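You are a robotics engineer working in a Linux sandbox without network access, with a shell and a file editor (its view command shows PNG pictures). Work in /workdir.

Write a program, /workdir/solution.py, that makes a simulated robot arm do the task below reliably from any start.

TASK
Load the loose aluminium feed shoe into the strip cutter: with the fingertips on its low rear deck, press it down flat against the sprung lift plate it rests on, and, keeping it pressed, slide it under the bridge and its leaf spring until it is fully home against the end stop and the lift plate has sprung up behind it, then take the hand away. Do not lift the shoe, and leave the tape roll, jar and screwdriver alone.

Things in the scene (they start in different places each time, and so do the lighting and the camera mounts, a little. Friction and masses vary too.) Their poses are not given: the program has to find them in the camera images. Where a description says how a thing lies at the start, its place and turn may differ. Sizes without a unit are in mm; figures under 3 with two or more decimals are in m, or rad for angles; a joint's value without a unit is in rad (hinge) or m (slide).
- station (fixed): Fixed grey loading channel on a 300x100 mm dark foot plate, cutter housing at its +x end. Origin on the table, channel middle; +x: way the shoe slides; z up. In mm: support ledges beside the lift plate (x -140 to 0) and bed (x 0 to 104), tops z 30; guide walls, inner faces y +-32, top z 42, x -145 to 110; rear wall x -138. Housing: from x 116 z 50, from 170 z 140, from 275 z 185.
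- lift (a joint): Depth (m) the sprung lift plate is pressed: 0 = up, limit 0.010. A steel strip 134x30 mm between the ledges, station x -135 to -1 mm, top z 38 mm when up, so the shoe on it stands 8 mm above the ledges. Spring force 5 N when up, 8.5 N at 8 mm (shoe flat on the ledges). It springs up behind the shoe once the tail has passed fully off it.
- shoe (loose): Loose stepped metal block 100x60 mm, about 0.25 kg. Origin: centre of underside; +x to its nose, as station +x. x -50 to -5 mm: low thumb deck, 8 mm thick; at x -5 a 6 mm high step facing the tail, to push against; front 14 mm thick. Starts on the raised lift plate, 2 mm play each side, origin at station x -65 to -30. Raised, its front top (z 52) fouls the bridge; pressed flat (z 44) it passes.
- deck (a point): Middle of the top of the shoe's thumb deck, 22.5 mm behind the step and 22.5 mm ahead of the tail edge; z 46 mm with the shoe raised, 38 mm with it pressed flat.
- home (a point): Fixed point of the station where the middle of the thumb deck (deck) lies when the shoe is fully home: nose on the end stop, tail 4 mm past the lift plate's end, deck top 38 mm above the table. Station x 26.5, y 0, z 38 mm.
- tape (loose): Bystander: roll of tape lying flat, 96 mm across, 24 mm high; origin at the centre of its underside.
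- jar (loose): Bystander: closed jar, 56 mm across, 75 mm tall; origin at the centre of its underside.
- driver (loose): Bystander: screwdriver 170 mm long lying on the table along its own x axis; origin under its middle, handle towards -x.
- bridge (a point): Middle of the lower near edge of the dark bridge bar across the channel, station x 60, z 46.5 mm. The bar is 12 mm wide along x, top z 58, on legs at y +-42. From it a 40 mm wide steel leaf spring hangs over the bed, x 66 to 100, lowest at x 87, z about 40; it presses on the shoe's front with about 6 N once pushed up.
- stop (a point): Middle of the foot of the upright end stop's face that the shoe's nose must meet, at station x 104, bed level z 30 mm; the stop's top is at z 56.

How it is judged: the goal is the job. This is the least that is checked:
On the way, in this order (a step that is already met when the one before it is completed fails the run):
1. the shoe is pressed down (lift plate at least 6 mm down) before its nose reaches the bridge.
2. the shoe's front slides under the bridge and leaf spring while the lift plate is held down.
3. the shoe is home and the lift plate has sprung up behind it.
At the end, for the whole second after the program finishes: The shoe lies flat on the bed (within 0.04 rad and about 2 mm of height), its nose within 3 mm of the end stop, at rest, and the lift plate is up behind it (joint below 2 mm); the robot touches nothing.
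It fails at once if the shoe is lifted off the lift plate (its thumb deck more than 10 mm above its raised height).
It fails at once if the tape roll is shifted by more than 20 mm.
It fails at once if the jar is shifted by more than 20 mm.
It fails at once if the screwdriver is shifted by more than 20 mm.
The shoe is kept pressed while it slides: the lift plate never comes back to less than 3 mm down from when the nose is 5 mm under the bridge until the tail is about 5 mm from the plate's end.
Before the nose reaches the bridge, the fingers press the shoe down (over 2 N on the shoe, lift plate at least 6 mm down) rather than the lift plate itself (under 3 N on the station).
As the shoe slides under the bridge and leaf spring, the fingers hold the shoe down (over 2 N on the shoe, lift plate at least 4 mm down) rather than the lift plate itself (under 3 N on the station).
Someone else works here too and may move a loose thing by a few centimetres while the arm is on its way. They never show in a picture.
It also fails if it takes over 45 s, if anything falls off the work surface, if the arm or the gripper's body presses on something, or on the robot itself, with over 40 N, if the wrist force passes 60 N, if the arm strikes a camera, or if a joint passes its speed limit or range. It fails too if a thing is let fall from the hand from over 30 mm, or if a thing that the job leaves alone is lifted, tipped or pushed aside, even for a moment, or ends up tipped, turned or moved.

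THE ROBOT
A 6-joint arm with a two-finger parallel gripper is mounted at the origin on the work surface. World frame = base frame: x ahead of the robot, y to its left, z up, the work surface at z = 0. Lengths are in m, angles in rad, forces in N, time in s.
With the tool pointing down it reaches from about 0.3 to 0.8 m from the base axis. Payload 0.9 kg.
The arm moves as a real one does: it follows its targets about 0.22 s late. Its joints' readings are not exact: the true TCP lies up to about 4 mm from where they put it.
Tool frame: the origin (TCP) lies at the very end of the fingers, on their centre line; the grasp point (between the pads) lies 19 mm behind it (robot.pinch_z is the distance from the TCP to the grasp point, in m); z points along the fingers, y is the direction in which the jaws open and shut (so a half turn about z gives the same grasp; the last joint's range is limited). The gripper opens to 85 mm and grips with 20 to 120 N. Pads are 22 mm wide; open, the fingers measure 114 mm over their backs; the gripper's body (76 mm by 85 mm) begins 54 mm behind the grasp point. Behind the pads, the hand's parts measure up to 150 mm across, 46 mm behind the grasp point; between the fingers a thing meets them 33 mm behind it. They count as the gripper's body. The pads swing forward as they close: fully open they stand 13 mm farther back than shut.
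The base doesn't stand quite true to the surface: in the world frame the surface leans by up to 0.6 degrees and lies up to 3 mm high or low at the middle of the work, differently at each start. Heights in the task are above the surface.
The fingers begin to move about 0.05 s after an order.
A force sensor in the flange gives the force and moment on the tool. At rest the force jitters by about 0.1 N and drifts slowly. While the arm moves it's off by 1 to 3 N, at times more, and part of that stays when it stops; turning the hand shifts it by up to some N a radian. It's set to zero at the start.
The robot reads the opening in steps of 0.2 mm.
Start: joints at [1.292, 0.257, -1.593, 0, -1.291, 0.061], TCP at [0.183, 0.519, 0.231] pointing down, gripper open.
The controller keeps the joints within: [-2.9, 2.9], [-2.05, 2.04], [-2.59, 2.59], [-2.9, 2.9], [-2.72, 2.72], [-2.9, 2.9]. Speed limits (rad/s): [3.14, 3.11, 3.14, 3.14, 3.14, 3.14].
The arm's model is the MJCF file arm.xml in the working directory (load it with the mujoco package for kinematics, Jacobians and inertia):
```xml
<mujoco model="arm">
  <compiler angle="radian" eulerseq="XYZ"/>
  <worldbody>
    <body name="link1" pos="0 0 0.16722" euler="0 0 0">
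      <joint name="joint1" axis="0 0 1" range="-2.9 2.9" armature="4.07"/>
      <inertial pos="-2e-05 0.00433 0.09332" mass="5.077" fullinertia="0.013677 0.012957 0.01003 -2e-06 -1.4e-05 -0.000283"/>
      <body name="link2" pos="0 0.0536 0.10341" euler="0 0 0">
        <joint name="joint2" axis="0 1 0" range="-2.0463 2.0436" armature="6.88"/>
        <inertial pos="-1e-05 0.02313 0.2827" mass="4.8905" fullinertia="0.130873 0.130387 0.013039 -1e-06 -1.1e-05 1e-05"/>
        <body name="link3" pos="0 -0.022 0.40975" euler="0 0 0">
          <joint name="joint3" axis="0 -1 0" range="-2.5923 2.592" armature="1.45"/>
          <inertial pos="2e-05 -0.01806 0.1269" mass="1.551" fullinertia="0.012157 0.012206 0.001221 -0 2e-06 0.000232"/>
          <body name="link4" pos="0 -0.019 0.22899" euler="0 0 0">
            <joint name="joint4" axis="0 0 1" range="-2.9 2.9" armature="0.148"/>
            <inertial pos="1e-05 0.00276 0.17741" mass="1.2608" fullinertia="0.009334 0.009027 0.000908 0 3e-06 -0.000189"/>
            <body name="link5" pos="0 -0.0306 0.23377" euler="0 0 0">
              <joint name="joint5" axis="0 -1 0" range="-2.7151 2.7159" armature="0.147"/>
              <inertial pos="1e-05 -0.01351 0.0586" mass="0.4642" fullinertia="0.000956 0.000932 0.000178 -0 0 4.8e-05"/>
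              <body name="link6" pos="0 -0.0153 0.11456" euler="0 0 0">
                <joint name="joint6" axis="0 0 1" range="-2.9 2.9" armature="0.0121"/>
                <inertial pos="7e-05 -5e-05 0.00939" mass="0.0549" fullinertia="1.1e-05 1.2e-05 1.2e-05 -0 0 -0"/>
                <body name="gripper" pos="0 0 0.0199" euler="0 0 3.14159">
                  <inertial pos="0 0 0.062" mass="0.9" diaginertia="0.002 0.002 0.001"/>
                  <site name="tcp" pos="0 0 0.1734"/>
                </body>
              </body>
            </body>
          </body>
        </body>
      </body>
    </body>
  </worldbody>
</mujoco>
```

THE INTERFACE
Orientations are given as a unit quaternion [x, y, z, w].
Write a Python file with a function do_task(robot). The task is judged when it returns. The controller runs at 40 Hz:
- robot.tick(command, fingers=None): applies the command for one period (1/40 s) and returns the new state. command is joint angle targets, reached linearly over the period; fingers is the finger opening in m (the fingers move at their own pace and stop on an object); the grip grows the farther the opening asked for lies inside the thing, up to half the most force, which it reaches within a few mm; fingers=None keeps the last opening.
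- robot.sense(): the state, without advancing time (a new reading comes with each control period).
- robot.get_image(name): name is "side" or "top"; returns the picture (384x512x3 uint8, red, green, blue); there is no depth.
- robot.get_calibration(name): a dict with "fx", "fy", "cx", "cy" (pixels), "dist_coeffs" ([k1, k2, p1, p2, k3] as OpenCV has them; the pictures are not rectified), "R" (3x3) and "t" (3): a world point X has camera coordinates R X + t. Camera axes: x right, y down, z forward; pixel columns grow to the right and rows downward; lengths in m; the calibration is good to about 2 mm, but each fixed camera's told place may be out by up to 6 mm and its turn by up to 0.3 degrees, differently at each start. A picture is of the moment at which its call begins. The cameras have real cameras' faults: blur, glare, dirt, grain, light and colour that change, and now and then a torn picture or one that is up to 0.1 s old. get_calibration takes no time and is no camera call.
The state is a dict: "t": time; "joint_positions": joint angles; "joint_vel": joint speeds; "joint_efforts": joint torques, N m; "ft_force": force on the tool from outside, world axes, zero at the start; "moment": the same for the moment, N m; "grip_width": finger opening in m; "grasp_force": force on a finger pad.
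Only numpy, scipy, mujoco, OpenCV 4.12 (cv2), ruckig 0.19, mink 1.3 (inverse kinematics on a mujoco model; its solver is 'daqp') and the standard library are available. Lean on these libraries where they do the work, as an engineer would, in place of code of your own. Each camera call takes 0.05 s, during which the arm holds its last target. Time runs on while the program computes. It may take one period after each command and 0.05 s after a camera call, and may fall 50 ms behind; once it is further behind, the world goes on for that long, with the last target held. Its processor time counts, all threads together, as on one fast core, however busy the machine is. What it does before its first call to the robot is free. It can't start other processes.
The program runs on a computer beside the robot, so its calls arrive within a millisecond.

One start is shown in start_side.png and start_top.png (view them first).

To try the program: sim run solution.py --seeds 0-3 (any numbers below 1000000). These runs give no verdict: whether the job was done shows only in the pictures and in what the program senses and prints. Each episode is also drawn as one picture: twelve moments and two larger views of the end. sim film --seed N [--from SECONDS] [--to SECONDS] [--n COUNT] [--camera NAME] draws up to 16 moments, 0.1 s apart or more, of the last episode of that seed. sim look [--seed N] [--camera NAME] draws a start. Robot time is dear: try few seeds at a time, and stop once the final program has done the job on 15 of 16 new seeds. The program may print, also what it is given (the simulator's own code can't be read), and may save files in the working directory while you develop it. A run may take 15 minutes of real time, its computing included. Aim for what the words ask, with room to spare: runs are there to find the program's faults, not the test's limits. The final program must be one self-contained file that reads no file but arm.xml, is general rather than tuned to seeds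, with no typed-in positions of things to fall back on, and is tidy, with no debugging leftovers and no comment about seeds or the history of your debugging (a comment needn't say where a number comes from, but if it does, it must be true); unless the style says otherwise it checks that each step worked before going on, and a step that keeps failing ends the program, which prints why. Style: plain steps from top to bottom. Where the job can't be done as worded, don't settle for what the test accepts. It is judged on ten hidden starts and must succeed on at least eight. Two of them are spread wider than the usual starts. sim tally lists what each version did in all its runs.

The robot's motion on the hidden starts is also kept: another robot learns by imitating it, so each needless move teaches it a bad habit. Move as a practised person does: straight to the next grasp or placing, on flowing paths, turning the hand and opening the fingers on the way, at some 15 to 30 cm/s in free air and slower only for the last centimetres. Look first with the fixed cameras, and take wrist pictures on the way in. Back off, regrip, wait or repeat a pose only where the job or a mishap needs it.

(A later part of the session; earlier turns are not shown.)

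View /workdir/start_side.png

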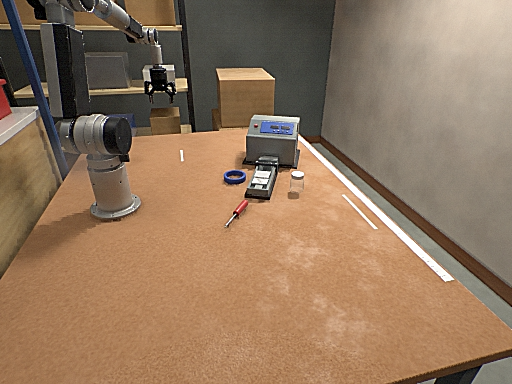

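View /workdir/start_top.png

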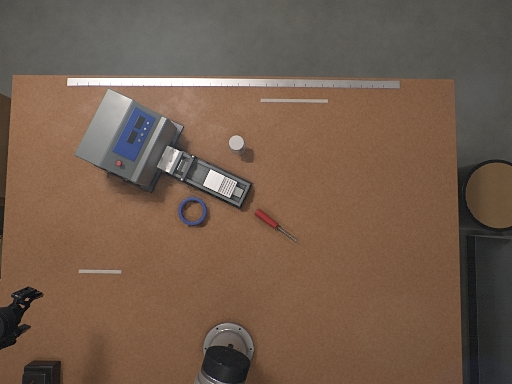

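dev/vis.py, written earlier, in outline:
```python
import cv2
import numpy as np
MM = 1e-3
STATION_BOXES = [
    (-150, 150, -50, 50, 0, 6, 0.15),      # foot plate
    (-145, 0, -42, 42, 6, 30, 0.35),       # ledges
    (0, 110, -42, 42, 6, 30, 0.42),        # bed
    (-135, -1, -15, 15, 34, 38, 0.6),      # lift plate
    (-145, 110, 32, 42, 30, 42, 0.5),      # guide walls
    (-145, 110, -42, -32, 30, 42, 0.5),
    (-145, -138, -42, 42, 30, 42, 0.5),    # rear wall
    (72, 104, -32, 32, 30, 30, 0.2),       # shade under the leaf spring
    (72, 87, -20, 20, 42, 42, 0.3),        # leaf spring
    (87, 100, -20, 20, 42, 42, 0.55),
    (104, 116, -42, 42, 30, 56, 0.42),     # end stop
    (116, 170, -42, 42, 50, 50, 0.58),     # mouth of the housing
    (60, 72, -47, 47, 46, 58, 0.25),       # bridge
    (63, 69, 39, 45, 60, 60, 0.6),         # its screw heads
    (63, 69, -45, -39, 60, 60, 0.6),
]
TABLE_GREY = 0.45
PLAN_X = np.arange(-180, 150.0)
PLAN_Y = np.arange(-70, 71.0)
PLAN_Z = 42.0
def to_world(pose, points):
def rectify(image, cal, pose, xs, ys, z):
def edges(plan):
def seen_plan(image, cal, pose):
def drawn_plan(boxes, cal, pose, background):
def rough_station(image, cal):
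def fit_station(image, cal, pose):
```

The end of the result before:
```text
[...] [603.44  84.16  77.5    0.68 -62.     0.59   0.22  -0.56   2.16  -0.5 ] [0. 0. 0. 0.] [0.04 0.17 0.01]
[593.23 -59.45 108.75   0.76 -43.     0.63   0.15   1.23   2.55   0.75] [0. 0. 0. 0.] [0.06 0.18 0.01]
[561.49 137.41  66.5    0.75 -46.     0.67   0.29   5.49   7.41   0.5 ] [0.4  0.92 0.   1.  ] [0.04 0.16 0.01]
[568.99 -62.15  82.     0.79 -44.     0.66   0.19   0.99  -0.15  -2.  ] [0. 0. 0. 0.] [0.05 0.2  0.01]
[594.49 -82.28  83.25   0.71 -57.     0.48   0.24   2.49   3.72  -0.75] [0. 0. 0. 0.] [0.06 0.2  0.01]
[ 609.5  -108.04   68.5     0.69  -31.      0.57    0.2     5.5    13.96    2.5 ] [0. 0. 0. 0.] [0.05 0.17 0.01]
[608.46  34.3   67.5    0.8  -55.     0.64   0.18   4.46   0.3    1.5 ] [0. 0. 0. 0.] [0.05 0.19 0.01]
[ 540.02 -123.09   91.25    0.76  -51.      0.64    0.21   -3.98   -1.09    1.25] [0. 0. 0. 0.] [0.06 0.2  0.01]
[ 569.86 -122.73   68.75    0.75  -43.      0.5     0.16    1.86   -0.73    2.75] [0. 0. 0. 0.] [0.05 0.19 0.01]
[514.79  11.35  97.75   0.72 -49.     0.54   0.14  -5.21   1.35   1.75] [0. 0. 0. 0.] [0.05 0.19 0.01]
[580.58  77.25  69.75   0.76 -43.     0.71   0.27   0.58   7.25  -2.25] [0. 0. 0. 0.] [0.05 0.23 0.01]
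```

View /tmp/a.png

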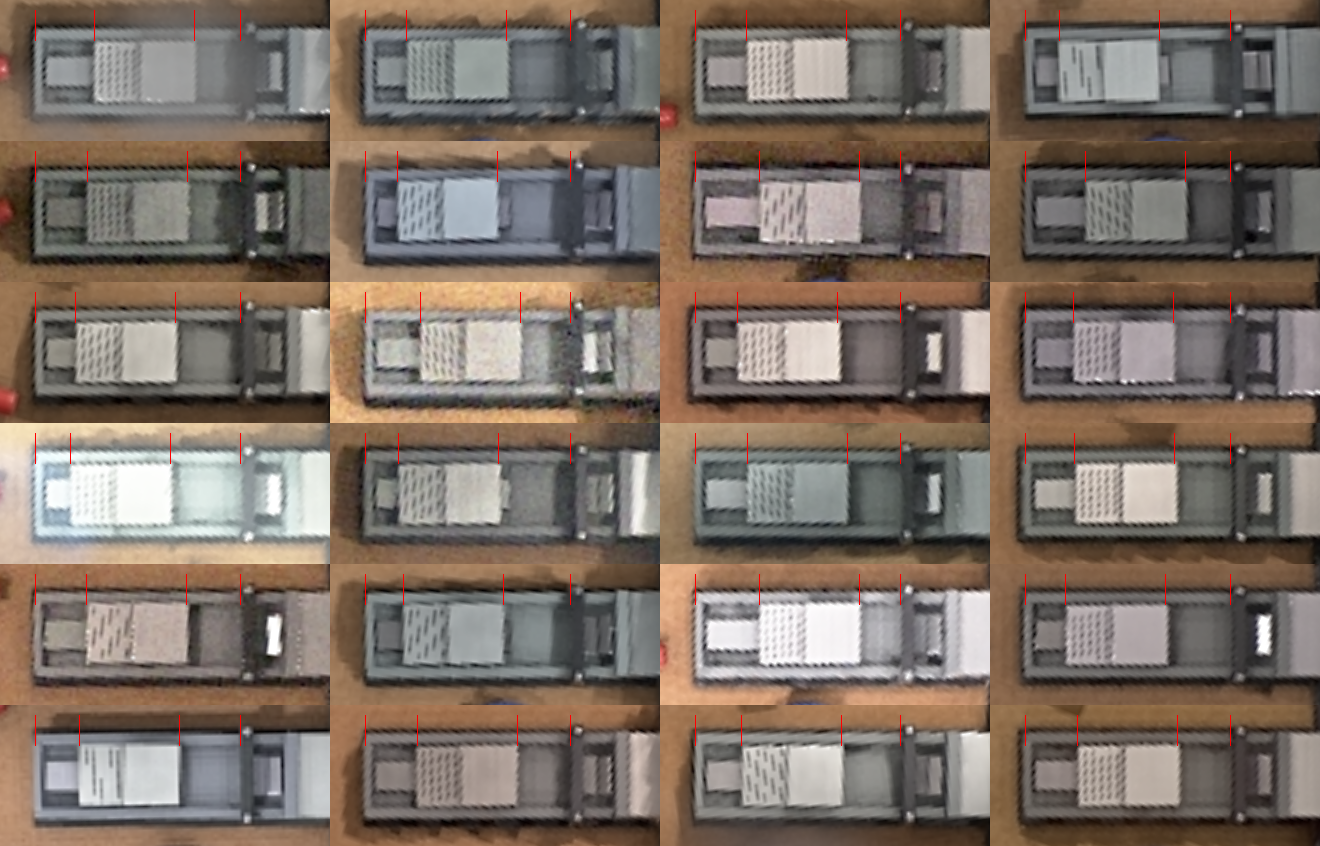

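```bash
cd /workdir/dev; mkdir -p log; cat > probe_tail.py <<'E'
import mujoco, mink, pickle, time
DT=1/40
model=mujoco.MjModel.from_xml_path('arm.xml'); data=mujoco.MjData(model)
def fk(q):
    data.qpos[:]=q; mujoco.mj_kinematics(model,data); return data.site('tcp').xpos.copy(), data.site('tcp').xmat.reshape(3,3).copy()
conf=mink.Configuration(model); task=mink.FrameTask('tcp','site',1.0,0.3)
def ik(p,R):
    task.set_target(mink.SE3.from_rotation_and_translation(mink.SO3.from_matrix(R),p))
    for _ in range(2): conf.integrate_inplace(mink.solve_ik(conf,[task],DT,'daqp',damping=1e-8),DT)
    return conf.q.copy()
def down(y): return np.array([[np.cos(y),np.sin(y),0],[np.sin(y),-np.cos(y),0],[0,0,-1]])
def do_task(robot):
    L=[];I=[]
    s=robot.sense(); conf.update(s['joint_positions']); p0,R0=fk(s['joint_positions']); print(p0,R0)
    cal=robot.get_calibration('top'); img=robot.get_image('top').astype(np.float32)
    pose,m=fit_station(img,cal,rough_station(img,cal)); sh=fit_shoe(img,cal,pose)[0]; print(pose,m,sh,robot.sense()['t'])
    y0=np.arctan2(R0[1,0],R0[0,0]); y1=y0+(pose[2]-y0+np.pi/2)%np.pi-np.pi/2
    ex=np.array([np.cos(pose[2]),np.sin(pose[2]),0]); ey=np.cross([0,0,1],ex)
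    def go(p,y=y1):
        s=robot.tick(ik(p,down(y)),0.0); L.append(dict(s,cmd=p.copy(),tcp=fk(s['joint_positions'])[0])); return s
    def snap(): I.append((robot.sense()['t'],fk(robot.sense()['joint_positions'])[0],robot.get_image('top'),robot.get_image('side')))
    p2=to_world(pose,[(sh-30)*MM,0,.066]); p1=np.r_[p2[:2],p0[2]]
    try:
        N=130
        for i in range(1,N+1):
            u=i/N; u=u**3*(10-15*u+6*u*u); go((1-u)**2*p0+2*u*(1-u)*p1+u*u*p2,y0+(y1-y0)*u)
            if i%10==0 and i>35: snap()
        for i in range(20): s=go(p2)
        snap(); f0=s['ft_force']; p=p2.copy()
        for i in range(400):
            fz=(s['ft_force']-f0)[2]
            if fz>12: break
            p[2]-=(.012 if fz<2 else .005)*DT; s=go(p)
        for i in range(20): s=go(p)
        snap()
        for i in range(600):
            f=s['ft_force']-f0; x=(p-np.r_[pose[:2],0])@ex
            if -f@ex>26 or x>.05: break
            p+=ex*(.03 if x<.012 else .006)*DT; p[2]+=np.clip((f[2]-18)*.0001,-.003,.003)*DT; s=go(p)
        for i in range(15): s=go(p)
        snap()
        for i in range(10): p-=ex*.0002; go(p)
        for i in range(60): p[2]+=min(i*.0001,.003); go(p)
        for i in range(15): s=go(p)
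        snap()
    finally:
        pickle.dump(dict(L=L,I=I,pose=pose,sh=sh,cal=cal,scal=robot.get_calibration('side')),open('dev/log/probe.pkl','wb'))
E
cat vis.py probe_tail.py > probe.py; cd ..; time sim run dev/probe.py --seeds 0; python -c "import matplotlib; print(matplotlib.__version__)"
```

```text
seed 0: ran (21.35 s, 0.07 s of it while the program computed)
  peaks (forces smoothed over 0.04 s; joint_speed as a share of its limit): {'wrist_N': 35.91, 'joint_speed': 0.32}
  printed:
    [0.18321685 0.51829203 0.2307632 ] [[ 3.33275288e-01  9.42829490e-01 -3.67441955e-04]
     [ 9.42828952e-01 -3.33275490e-01 -1.00783307e-03]
     [-1.07267414e-03 -1.05490559e-05 -9.99999425e-01]]
    [ 0.6108251  -0.02352872  1.13010069] 0.6372472047805786 -36.0 0.125
seed 0 drawn, picture: /workdir/pics/film_25_0.png
1 run

real	0m36.256s
user	0m0.041s
sys	0m0.004s
Traceback (most recent call last):
  File "<string>", line 1, in <module>
    import matplotlib; print(matplotlib.__version__)
    ^^^^^^^^^^^^^^^^^
ModuleNotFoundError: No module named 'matplotlib'
```

View /workdir/pics/film_25_0.png

```bash
cd /workdir/dev; cat > an.py <<'E'
import pickle, numpy as np
from vis import *
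d=pickle.load(open('log/probe.pkl','rb')); pose=d['pose']
def st(p): return to_world((0,0,-pose[2]),p-[pose[0],pose[1],0])*1e3
np.set_printoptions(suppress=True,precision=1,linewidth=200,floatmode='fixed',sign=' ')
for i,s in enumerate(d['L']):
    if i%4==0: print(f"{s['t']:.2f}",st(s['cmd']),st(s['tcp']),to_world((0,0,-pose[2]),s['ft_force']),round(s['grip_width']*1e3,1),round(s['grasp_force']))
o=[]
for t,p,a,b in d['I']:
    print(t,st(p),fit_shoe(a.astype(np.float32),d['cal'],pose))
    o.append(np.hstack([rectify(a,d['cal'],pose,PLAN_X,PLAN_Y,42),rectify(b,d['scal'],pose,PLAN_X,PLAN_Y,42)])[...,::-1])
if len(o)%2:o.append(o[0]*0)
cv2.imwrite('/tmp/a.png',np.hstack([np.vstack(o[:len(o)//2]),np.vstack(o[len(o)//2:])]))
E
python an.py
```

View /tmp/a.png

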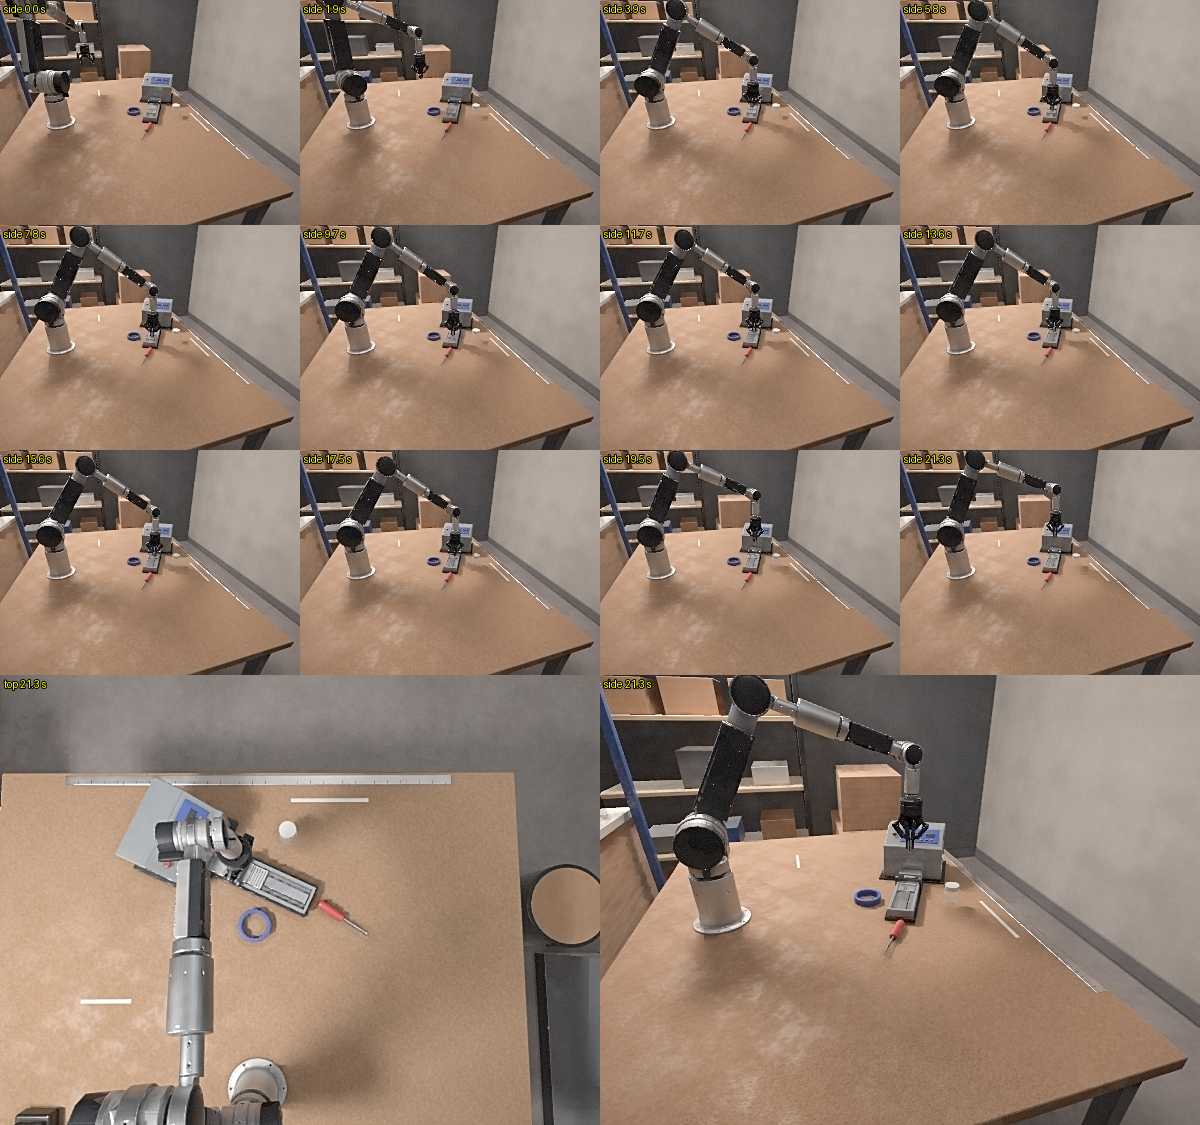

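```text
0.15 [ 307.6  617.9  230.8] [ 307.6  617.9  230.7] [ 0.1  0.1 -0.1] 85.3 0
0.25 [ 307.2  617.2  230.8] [ 307.6  617.9  230.8] [-0.3  0.0  0.0] 76.6 0
0.35 [ 305.4  614.2  230.8] [ 307.6  617.9  230.7] [ 0.4  0.1 -0.1] 62.7 0
0.45 [ 301.3  607.3  230.8] [ 306.9  617.3  231.0] [ 0.1  0.1  0.2] 47.9 0
0.55 [ 294.2  595.6  230.7] [ 304.5  613.6  230.7] [ 0.2  0.8 -0.7] 32.2 0
0.65 [ 283.7  578.2  230.6] [ 299.9  605.9  230.6] [ 1.0  1.2  0.2] 16.2 0
0.75 [ 269.7  555.1  230.3] [ 292.8  593.5  230.6] [-0.2  1.4  0.7] 1.2 0
0.85 [ 252.2  526.2  229.8] [ 282.5  575.8  230.6] [-0.2  0.2  0.1] 0.0 0
0.95 [ 231.6  492.0  228.9] [ 269.1  552.8  230.5] [-0.5  1.0 -0.5] 0.0 0
1.05 [ 208.2  453.4  227.4] [ 252.5  524.4  230.1] [ 0.5  0.9  0.1] 0.0 0
1.25 [ 182.8  411.4  225.2] [ 212.4  456.3  228.4] [-0.8 -1.0 -0.1] 0.0 0
1.35 [ 156.0  367.1  222.1] [ 197.5  432.3  227.5] [ 0.8  1.4 -1.0] 0.0 0
1.45 [ 128.6  321.7  218.0] [ 180.2  403.3  225.4] [-0.3  0.9 -0.1] 0.0 0
1.65 [ 101.3  276.7  212.7] [ 138.6  334.3  219.8] [ 0.8 -0.3  0.5] 0.0 0
1.75 [  75.0  233.1  206.2] [ 122.5  308.1  218.5] [ 1.8  1.1  0.2] 0.0 0
1.95 [  50.2  192.1  198.5] [  79.3  239.7  208.0] [ 0.2 -2.7 -0.6] 0.0 0
2.05 [  27.4  154.5  189.6] [  63.1  215.6  203.5] [ 0.7 -0.4 -0.1] 0.0 0
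2.15 [   7.1  121.0  179.5] [  47.6  188.7  199.0] [ 0.9  1.5 -0.2] 0.0 0
2.35 [-10.4  92.0 168.6] [  13.5  134.3  183.7] [-0.3 -0.7 -0.6] 0.0 0
2.45 [-25.1  67.6 157.0] [   2.0  115.6  178.1] [ 1.0  1.0 -0.1] 0.0 0
2.65 [-37.0  47.9 145.0] [-23.0  74.1 160.2] [-0.0 -1.4 -0.4] 0.0 0
2.75 [-46.4  32.5 132.9] [-31.3  61.2 152.7] [ 0.7  0.3 -0.5] 0.0 0
2.85 [-53.3  20.9 121.1] [-37.6  47.6 145.1] [-0.3 -0.5  0.7] 0.0 0
3.05 [-58.3  12.7 109.8] [-50.8  26.4 125.2] [-0.3 -0.8  0.1] 0.0 0
3.15 [-61.7   7.2  99.6] [-54.2  19.8 118.5] [ 0.3 -0.4 -0.3] 0.0 0
3.35 [-63.8   3.7  90.5] [-60.6   9.0 101.1] [-0.6 -0.6  0.1] 0.0 0
3.45 [-65.0   1.7  82.7] [-62.4   6.4  95.2] [ 0.1  0.0  0.4] 0.0 0
3.55 [-65.6   0.7  76.6] [-63.4   3.8  90.0] [ 0.0 -0.6 -0.0] 0.0 0
3.75 [-65.9   0.2  71.9] [-65.0   1.0  79.0] [ 0.3 -0.3 -0.6] 0.0 0
3.85 [-66.0   0.0  68.8] [-65.2   0.0  76.2] [ 0.0 -0.4  0.4] 0.0 0
4.05 [-66.0   0.0  67.0] [-65.2  -1.6  71.1] [ 0.3 -0.4  0.0] 0.0 0
4.15 [-66.0   0.0  66.2] [-65.4  -1.1  69.2] [ 0.3 -0.1  0.2] 0.0 0
4.25 [-66.0   0.0  66.0] [-65.6  -0.7  67.8] [ 0.3 -0.7  0.3] 0.0 0
4.45 [-66.0   0.0  66.0] [-65.9  -0.2  66.4] [ 0.4 -0.4 -0.2] 0.0 0
4.55 [-66.0   0.0  66.0] [-65.9  -0.2  66.3] [ 0.4 -0.5  0.2] 0.0 0
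4.65 [-66.0   0.0  66.0] [-66.0  -0.1  66.2] [ 0.4 -0.5 -0.0] 0.0 0
4.75 [-66.0   0.0  66.0] [-66.0  -0.1  66.1] [-0.1 -0.6  0.4] 0.0 0
4.85 [-66.0   0.0  66.0] [-66.0  -0.0  66.0] [-0.1 -0.6 -0.1] 0.0 0
5.05 [-66.0   0.0  65.1] [-65.9  -0.0  66.0] [-0.0 -0.2  0.2] 0.0 0
5.15 [-66.0   0.0  63.9] [-66.0  -0.0  65.7] [-0.1 -0.1 -0.1] 0.0 0
5.25 [-66.0   0.0  62.7] [-66.0  -0.0  64.9] [-0.7 -0.4  0.2] 0.0 0
5.35 [-66.0   0.0  61.5] [-66.0   0.0  63.8] [ 0.6 -0.4  0.7] 0.0 0
5.45 [-66.0   0.0  60.3] [-66.0   0.0  62.7] [ 0.1 -0.3  0.4] 0.0 0
5.55 [-66.0   0.0  59.1] [-66.0   0.0  61.5] [ 0.1 -0.6  0.7] 0.0 0
5.65 [-66.0   0.0  57.9] [-66.0  -0.0  60.4] [ 0.1  0.0  0.4] 0.0 0
5.75 [-66.0   0.0  56.7] [-66.0   0.0  59.2] [ 0.0 -0.7  0.1] 0.0 0
5.85 [-66.0   0.0  55.5] [-66.0   0.0  58.0] [ 0.2 -0.5  0.0] 0.0 0
5.95 [-66.0   0.0  54.3] [-66.0   0.0  56.8] [ 0.2 -0.9  0.2] 0.0 0
6.05 [-66.0   0.0  53.1] [-66.0   0.0  55.6] [ 0.1 -0.3  0.3] 0.0 0
6.15 [-66.0   0.0  51.9] [-66.0  -0.0  54.4] [ 0.3 -0.6  0.0] 0.0 0
6.25 [-66.0   0.0  50.7] [-66.0   0.0  53.2] [ 0.1 -0.3  0.2] 0.0 0
6.35 [-66.0   0.0  49.5] [-66.0   0.0  52.0] [ 0.4 -0.4  0.5] 0.0 0
6.45 [-66.0   0.0  48.3] [-66.0  -0.0  50.8] [ 0.3 -0.3  0.2] 0.0 0
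6.55 [-66.0   0.0  47.6] [-65.9  -0.1  49.8] [-0.3  0.2  2.5] -0.0 1
6.65 [-66.0   0.0  47.1] [-65.9  -0.1  48.9] [-0.1  0.2  2.6] -0.0 1
6.75 [-66.0   0.0  46.6] [-66.0  -0.1  48.1] [ 0.4  0.2  3.5] -0.0 1
6.85 [-66.0   0.0  46.1] [-65.9  -0.1  47.4] [ 0.3  0.1  3.6] -0.0 2
6.95 [-66.0   0.0  45.6] [-65.9  -0.1  46.9] [ 0.3  0.7  4.0] -0.0 2
7.05 [-66.0   0.0  45.1] [-65.9  -0.1  46.3] [ 0.1  0.3  4.1] -0.0 2
7.15 [-66.0   0.0  44.6] [-65.9  -0.1  45.8] [ 0.3  0.7  4.1] 0.0 2
7.25 [-66.0   0.0  44.1] [-65.9  -0.1  45.3] [ 0.4  0.6  4.0] 0.0 2
7.35 [-66.0   0.0  43.6] [-65.9  -0.1  44.8] [ 0.9  0.3  4.8] 0.0 2
7.45 [-66.0   0.0  43.1] [-65.9  -0.1  44.3] [ 0.5  0.1  4.9] 0.0 2
7.55 [-66.0   0.0  42.6] [-65.9  -0.1  43.8] [ 0.8  0.3  5.2] 0.0 2
7.65 [-66.0   0.0  42.1] [-65.9  -0.1  43.3] [ 0.6  0.1  5.3] 0.0 3
7.75 [-66.0   0.0  41.6] [-65.9  -0.1  42.8] [ 0.9  0.5  5.2] 0.0 3
7.85 [-66.0   0.0  41.1] [-65.9  -0.1  42.5] [  0.6   1.1  10.3] 0.0 5
7.95 [-66.0   0.0  40.6] [-65.9  -0.2  42.5] [  0.2   1.4  10.9] 0.0 5
8.05 [-66.0   0.0  40.5] [-65.9  -0.3  42.5] [-0.2  2.2 16.2] 0.0 8
8.15 [-66.0   0.0  40.5] [-65.8  -0.5  42.4] [  0.0   2.3  17.9] 0.0 9
8.25 [-66.0   0.0  40.5] [-65.8  -0.5  42.4] [-0.7  2.2 18.8] 0.0 9
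8.35 [-66.0   0.0  40.5] [-65.8  -0.6  42.4] [-0.8  2.4 19.2] 0.0 9
8.45 [-66.0   0.0  40.5] [-65.8  -0.6  42.4] [-0.4  2.3 19.2] 0.0 9
8.65 [-63.8   0.0  40.5] [-65.8  -0.6  42.4] [-0.8  2.2 19.1] 0.0 10
8.75 [-60.8   0.0  40.5] [-65.8  -0.6  42.4] [-0.1  3.5 23.6] 0.0 12
8.85 [-57.8   0.0  40.6] [-65.7  -0.7  42.4] [-2.0  3.0 25.2] 0.0 13
8.95 [-54.8   0.0  40.7] [-64.6  -1.4  42.4] [-4.6  1.3 23.9] 0.0 12
9.05 [-51.8   0.0  40.7] [-62.1  -1.9  42.4] [-5.1  0.2 23.1] 0.0 12
9.15 [-48.8   0.0  40.8] [-59.1  -2.3  42.4] [-4.3 -0.3 22.9] 0.0 11
9.25 [-45.8   0.0  40.8] [-56.0  -2.6  42.5] [-4.5  0.5 23.3] 0.0 12
9.35 [-42.8   0.0  40.9] [-53.0  -2.6  42.5] [-4.4 -0.3 22.6] 0.0 11
9.45 [-39.8   0.0  40.9] [-50.0  -2.6  42.5] [-4.6  0.2 22.6] 0.0 11
9.55 [-36.8   0.0  41.0] [-47.0  -2.6  42.5] [-4.5  0.1 22.3] 0.0 11
9.65 [-33.8   0.0  41.0] [-44.1  -2.5  42.5] [-5.1 -0.1 22.6] 0.0 11
9.75 [-30.8   0.0  41.1] [-41.1  -2.5  42.6] [-5.1  0.3 22.2] 0.0 11
9.85 [-27.8   0.0  41.1] [-38.1  -2.5  42.6] [-4.3  0.1 22.6] 0.0 11
9.95 [-24.8   0.0  41.1] [-35.1  -2.4  42.6] [-4.5  0.5 22.2] 0.0 11
10.05 [-21.8   0.0  41.2] [-32.1  -2.4  42.6] [-4.3  0.8 21.6] 0.0 11
10.15 [-18.8   0.0  41.2] [-29.1  -2.4  42.6] [-3.9  0.5 21.6] 0.0 11
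10.25 [-15.8   0.0  41.3] [-26.1  -2.4  42.6] [-4.7  1.1 22.0] 0.0 11
10.35 [-12.8   0.0  41.3] [-23.1  -2.3  42.7] [-4.9  0.5 21.5] 0.0 11
10.45 [-9.8  0.0 41.3] [-20.1  -2.3  42.7] [-4.1  1.0 21.2] 0.0 11
10.55 [-6.8  0.0 41.4] [-17.1  -2.3  42.7] [-4.2  0.7 21.7] 0.0 11
10.65 [-3.8  0.0 41.4] [-14.1  -2.3  42.7] [-4.5  0.4 21.9] 0.0 11
10.75 [-0.8  0.0 41.4] [-11.1  -2.2  42.7] [-4.7  1.3 21.7] 0.0 11
10.85 [  2.2   0.0  41.5] [-8.1 -2.2 42.7] [-4.6  1.2 21.2] 0.0 11
10.95 [  5.2   0.0  41.5] [-5.2 -2.2 42.7] [-4.4  0.8 21.1] 0.0 11
11.05 [  8.2   0.0  41.5] [-2.6 -2.1 42.7] [-8.3  0.1 21.4] 0.0 11
11.15 [ 11.2   0.0  41.6] [-0.5 -2.2 42.8] [-9.1  1.3 21.9] 0.0 11
11.25 [ 13.0   0.0  41.6] [ 2.3 -2.1 42.8] [-8.7  1.4 22.3] 0.0 11
11.35 [ 13.6   0.0  41.7] [ 5.0 -2.1 42.8] [-8.2  1.8 22.3] 0.0 11
11.45 [ 14.2   0.0  41.7] [ 6.8 -2.1 42.8] [-7.9  1.6 21.8] 0.0 11
11.55 [ 14.8   0.0  41.7] [ 7.9 -2.1 42.8] [-7.2  1.3 21.8] 0.0 11
11.65 [ 15.4   0.0  41.8] [ 8.7 -2.1 42.8] [-7.2  1.5 21.8] 0.0 11
11.75 [ 16.0   0.0  41.8] [ 9.4 -2.1 42.8] [-7.6  0.9 21.3] 0.0 11
11.85 [ 16.6   0.0  41.9] [ 9.9 -2.1 42.8] [-9.5  0.6 21.4] 0.0 11
11.95 [ 17.2   0.0  41.9] [10.0 -2.1 42.8] [-10.4   0.3  21.1] 0.0 11
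12.05 [ 17.8   0.0  41.9] [10.1 -2.1 42.8] [-11.9   0.7  21.5] 0.0 11
12.15 [ 18.4   0.0  42.0] [10.2 -2.1 42.8] [-12.9   0.3  21.9] 0.0 11
12.25 [ 19.0   0.0  42.0] [11.1 -2.1 42.9] [-6.4  0.7 18.7] 0.0 9
12.35 [ 19.6   0.0  42.0] [12.5 -2.0 42.9] [-5.3 -0.1 18.4] 0.0 9
12.45 [ 20.2   0.0  42.0] [13.3 -2.1 42.9] [-5.9  0.9 19.2] 0.0 10
12.55 [ 20.8   0.0  42.0] [13.9 -2.0 42.9] [-5.8  1.3 19.9] 0.0 10
12.65 [ 21.4   0.0  42.0] [14.6 -2.1 42.9] [-6.1  2.1 20.6] 0.0 10
12.75 [ 22.0   0.0  42.1] [15.2 -2.1 42.9] [-6.3  2.1 20.3] 0.0 10
12.85 [ 22.6   0.0  42.1] [15.8 -2.1 42.9] [-6.1  2.0 20.0] 0.0 10
12.95 [ 23.2   0.0  42.1] [16.4 -2.0 42.9] [-6.3  1.9 19.8] 0.0 10
13.05 [ 23.8   0.0  42.1] [17.0 -2.1 42.9] [-6.2  1.6 19.8] 0.0 10
13.15 [ 24.4   0.0  42.1] [17.6 -2.0 42.9] [-6.1  1.4 19.7] 0.0 10
13.25 [ 25.0   0.0  42.1] [18.1 -2.1 42.9] [-6.2  1.8 19.7] 0.0 10
13.35 [ 25.6   0.0  42.2] [18.7 -2.0 42.9] [-6.3  1.8 19.8] 0.0 10
13.45 [ 26.2   0.0  42.2] [19.3 -2.0 42.9] [-6.2  2.4 19.8] 0.0 10
13.55 [ 26.8   0.0  42.2] [20.0 -2.1 42.9] [-4.4  2.3 18.8] 0.0 9
13.65 [ 27.4   0.0  42.2] [20.6 -2.1 42.9] [-6.2  2.0 19.1] 0.0 10
13.75 [ 28.0   0.0  42.2] [21.1 -2.0 42.9] [-6.4  2.0 19.3] 0.0 10
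13.85 [ 28.6   0.0  42.2] [21.8 -2.0 42.9] [-6.2  1.8 19.3] 0.0 10
13.95 [ 29.2   0.0  42.2] [22.4 -2.0 42.9] [-6.2  2.4 19.4] 0.0 10
14.05 [ 29.8   0.0  42.2] [23.0 -2.0 42.9] [-6.0  2.4 19.1] 0.0 10
14.15 [ 30.4   0.0  42.3] [23.6 -2.0 42.9] [-5.8  2.3 19.2] 0.0 10
14.25 [ 31.0   0.0  42.3] [24.2 -2.0 42.9] [-6.2  2.1 19.3] 0.0 10
14.35 [ 31.6   0.0  42.3] [24.8 -2.0 42.9] [-6.3  1.9 19.2] 0.0 10
14.45 [ 32.2   0.0  42.3] [25.0 -1.9 42.9] [-9.9  0.9 19.7] 0.0 10
14.55 [ 32.8   0.0  42.3] [25.1 -2.0 42.9] [-11.4   0.9  20.2] 0.0 10
14.65 [ 33.4   0.0  42.3] [25.1 -1.9 42.9] [-13.4   0.6  20.5] 0.0 10
14.75 [ 34.0   0.0  42.4] [25.1 -1.9 42.9] [-15.0   0.7  21.0] 0.0 11
14.85 [ 34.6   0.0  42.4] [25.2 -1.9 42.9] [-16.6   0.4  21.4] 0.0 11
14.95 [ 35.2   0.0  42.4] [25.2 -1.9 42.9] [-17.9   0.6  21.4] 0.0 11
15.05 [ 35.8   0.0  42.5] [25.2 -1.9 42.9] [-19.4   0.4  22.2] 0.0 11
15.15 [ 36.4   0.0  42.5] [25.2 -1.9 42.9] [-21.0   1.0  22.2] 0.0 11
15.25 [ 37.0   0.0  42.6] [25.3 -2.0 42.9] [-22.2   0.6  22.9] 0.0 11
15.35 [ 37.6   0.0  42.6] [25.6 -2.0 42.9] [-19.0   0.7  20.8] -0.0 10
15.45 [ 38.2   0.0  42.6] [26.5 -2.0 42.9] [-20.1   0.2  20.9] -0.0 10
15.55 [ 38.8   0.0  42.7] [26.8 -2.0 43.0] [-23.5   0.1  21.7] -0.0 11
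15.65 [ 39.4   0.0  42.7] [27.6 -2.1 43.0] [-18.5  -0.6  20.2] -0.0 11
15.75 [ 40.0   0.0  42.7] [28.4 -2.0 42.9] [-23.0  -0.6  21.6] -0.0 11
15.85 [ 40.6   0.0  42.7] [29.0 -2.1 42.9] [-18.6   0.6  20.6] -0.0 10
15.95 [ 41.2   0.0  42.8] [29.6 -2.1 43.0] [-21.0   0.2  20.8] -0.0 11
16.05 [ 41.8   0.0  42.8] [30.4 -2.1 43.0] [-17.3   0.7  19.6] -0.0 10
16.15 [ 42.4   0.0  42.8] [30.9 -2.1 42.9] [-20.2   0.5  20.1] -0.0 10
16.25 [ 43.0   0.0  42.8] [31.6 -2.2 43.0] [-18.2   0.3  19.7] -0.0 10
16.35 [ 43.6   0.0  42.8] [32.3 -2.1 42.9] [-18.2  -0.2  19.9] -0.0 10
16.45 [ 44.2   0.0  42.9] [32.7 -2.2 43.0] [-17.6   0.4  19.0] -0.0 10
16.55 [ 44.8   0.0  42.9] [33.6 -2.2 43.0] [-17.3   0.6  19.6] -0.0 10
16.65 [ 45.4   0.0  42.9] [34.0 -2.2 43.0] [-20.0  -0.1  19.7] -0.0 10
16.75 [ 46.0   0.0  42.9] [34.7 -2.2 43.0] [-16.2   0.7  18.7] -0.0 10
16.85 [ 46.6   0.0  42.9] [35.4 -2.3 43.0] [-15.8   0.4  18.8] -0.0 10
16.95 [ 47.2   0.0  42.9] [36.0 -2.3 43.0] [-16.0  -0.6  18.3] -0.0 10
17.05 [ 47.8   0.0  42.9] [36.1 -2.3 43.0] [-21.6  -1.2  19.8] -0.0 11
17.15 [ 48.4   0.0  42.9] [36.2 -2.3 43.0] [-23.5  -0.6  20.4] -0.0 13
17.25 [ 49.0   0.0  43.0] [36.2 -2.2 43.0] [-24.5  -0.4  20.7] -0.0 13
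17.35 [ 49.6   0.0  43.0] [36.2 -2.2 43.0] [-26.0  -1.1  20.9] -0.0 14
17.45 [ 49.6   0.0  43.0] [36.2 -2.2 43.0] [-27.5  -0.8  21.8] -0.0 14
17.55 [ 49.6   0.0  43.0] [36.2 -2.2 43.0] [-28.1  -1.0  21.6] -0.0 15
17.65 [ 49.6   0.0  43.0] [36.3 -2.3 43.0] [-28.5  -0.6  21.5] -0.0 15
17.85 [ 49.4   0.0  43.0] [36.3 -2.2 43.0] [-28.6  -0.5  21.3] -0.0 15
17.95 [ 48.6   0.0  43.0] [36.3 -2.2 43.0] [-28.6  -0.6  21.7] -0.0 15
18.05 [ 47.8   0.0  43.0] [36.3 -2.2 43.0] [-28.7  -0.8  21.8] -0.0 15
18.15 [ 47.6   0.0  43.3] [36.3 -2.2 43.0] [-28.7  -1.0  21.9] -0.0 15
18.25 [ 47.6   0.0  45.1] [36.3 -2.2 43.0] [-28.9  -0.7  22.0] -0.0 15
18.35 [ 47.6   0.0  48.5] [36.3 -2.2 43.0] [-28.0  -1.9  20.8] -0.0 15
18.45 [ 47.6   0.0  53.5] [36.3 -2.1 43.0] [-25.6  -5.4  16.1] -0.0 13
18.55 [ 47.6   0.0  60.1] [36.3 -1.6 43.4] [-16.5  -5.3  -3.1] -0.0 8
18.65 [ 47.6   0.0  68.3] [ 36.2   0.4  45.7] [-12.8  -4.1  -5.7] 0.0 7
18.75 [ 47.6   0.0  78.1] [ 37.6   2.0  50.9] [-0.4 -0.4 -0.3] 0.0 0
18.85 [ 47.6   0.0  89.5] [ 42.3   1.2  61.5] [ 0.4 -0.2 -0.7] 0.0 0
18.95 [  47.6    0.0  101.5] [ 45.0   0.5  74.4] [ 0.7 -0.4 -0.9] 0.0 0
19.05 [  47.6    0.0  113.5] [ 46.5   0.1  87.4] [-0.1 -0.7 -0.3] 0.0 0
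19.15 [  47.6    0.0  125.5] [47.2 -0.1 99.9] [-0.4 -0.5 -0.2] 0.0 0
19.25 [  47.6    0.0  137.5] [ 47.5  -0.1 112.3] [-0.1  0.3 -0.2] 0.0 0
19.35 [  47.6    0.0  149.5] [ 47.6  -0.1 124.3] [-0.3 -0.5 -1.4] 0.0 0
19.45 [  47.6    0.0  161.5] [ 47.7  -0.2 136.4] [ 0.4  0.3 -0.0] 0.0 0
19.55 [  47.6    0.0  173.5] [ 47.7  -0.2 148.4] [ 0.1 -0.4 -0.9] 0.0 0
19.65 [  47.6    0.0  176.5] [ 47.8  -0.2 160.4] [ 0.6 -0.1  0.2] 0.0 0
19.75 [  47.6    0.0  176.5] [ 47.9  -0.5 169.7] [-0.2 -0.1  0.1] 0.0 0
19.85 [  47.6    0.0  176.5] [ 47.8  -0.3 173.7] [-0.1 -0.2 -0.4] 0.0 0
19.95 [  47.6    0.0  176.5] [  47.6    0.0  175.0] [-0.1 -0.3 -0.1] 0.0 0
1.125 [ 238.1  499.6  229.6] (np.float64(-36.0), np.float32(0.53559905), np.float32(0.18924707))
1.475 [ 175.0  394.5  224.8] (np.float64(-36.0), np.float32(0.56301266), np.float32(0.22127503))
1.825 [ 106.8  283.9  215.4] (np.float64(-36.0), np.float32(0.58788866), np.float32(0.21396936))
2.175 [  43.2  181.2  197.4] (np.float64(-36.0), np.float32(0.6150991), np.float32(0.20621593))
2.525 [ -7.2  99.5 172.6] (np.float64(-36.0), np.float32(0.54151314), np.float32(0.23383324))
2.875 [-39.4  44.2 142.7] (np.float64(-35.0), np.float32(0.27646947), np.float32(0.04781877))
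3.225 [-56.6  14.9 112.6] (np.float64(-36.0), np.float32(0.21681084), np.float32(0.058372635))
3.575 [-63.6   3.3  88.4] (np.float64(-9.0), np.float32(0.13695449), np.float32(0.112472534))
3.925 [-65.2  -0.8  74.2] (np.float64(-34.0), np.float32(0.14051513), np.float32(0.089759625))
4.275 [-65.7  -0.6  67.5] (np.float64(-34.0), np.float32(0.13972622), np.float32(0.09016667))
4.875 [-66.0  -0.0  66.0] (np.float64(-34.0), np.float32(0.15066771), np.float32(0.07949994))
8.475 [-65.8  -0.6  42.4] (np.float64(-35.0), np.float32(0.17344444), np.float32(0.12770027))
17.725 [36.3 -2.2 43.0] (np.float64(15.0), np.float32(-0.0019159974), np.float32(-0.07649361))
19.95 [  47.6    0.0  175.0] (np.float64(9.0), np.float32(0.071949236), np.float32(-0.10344706))
```

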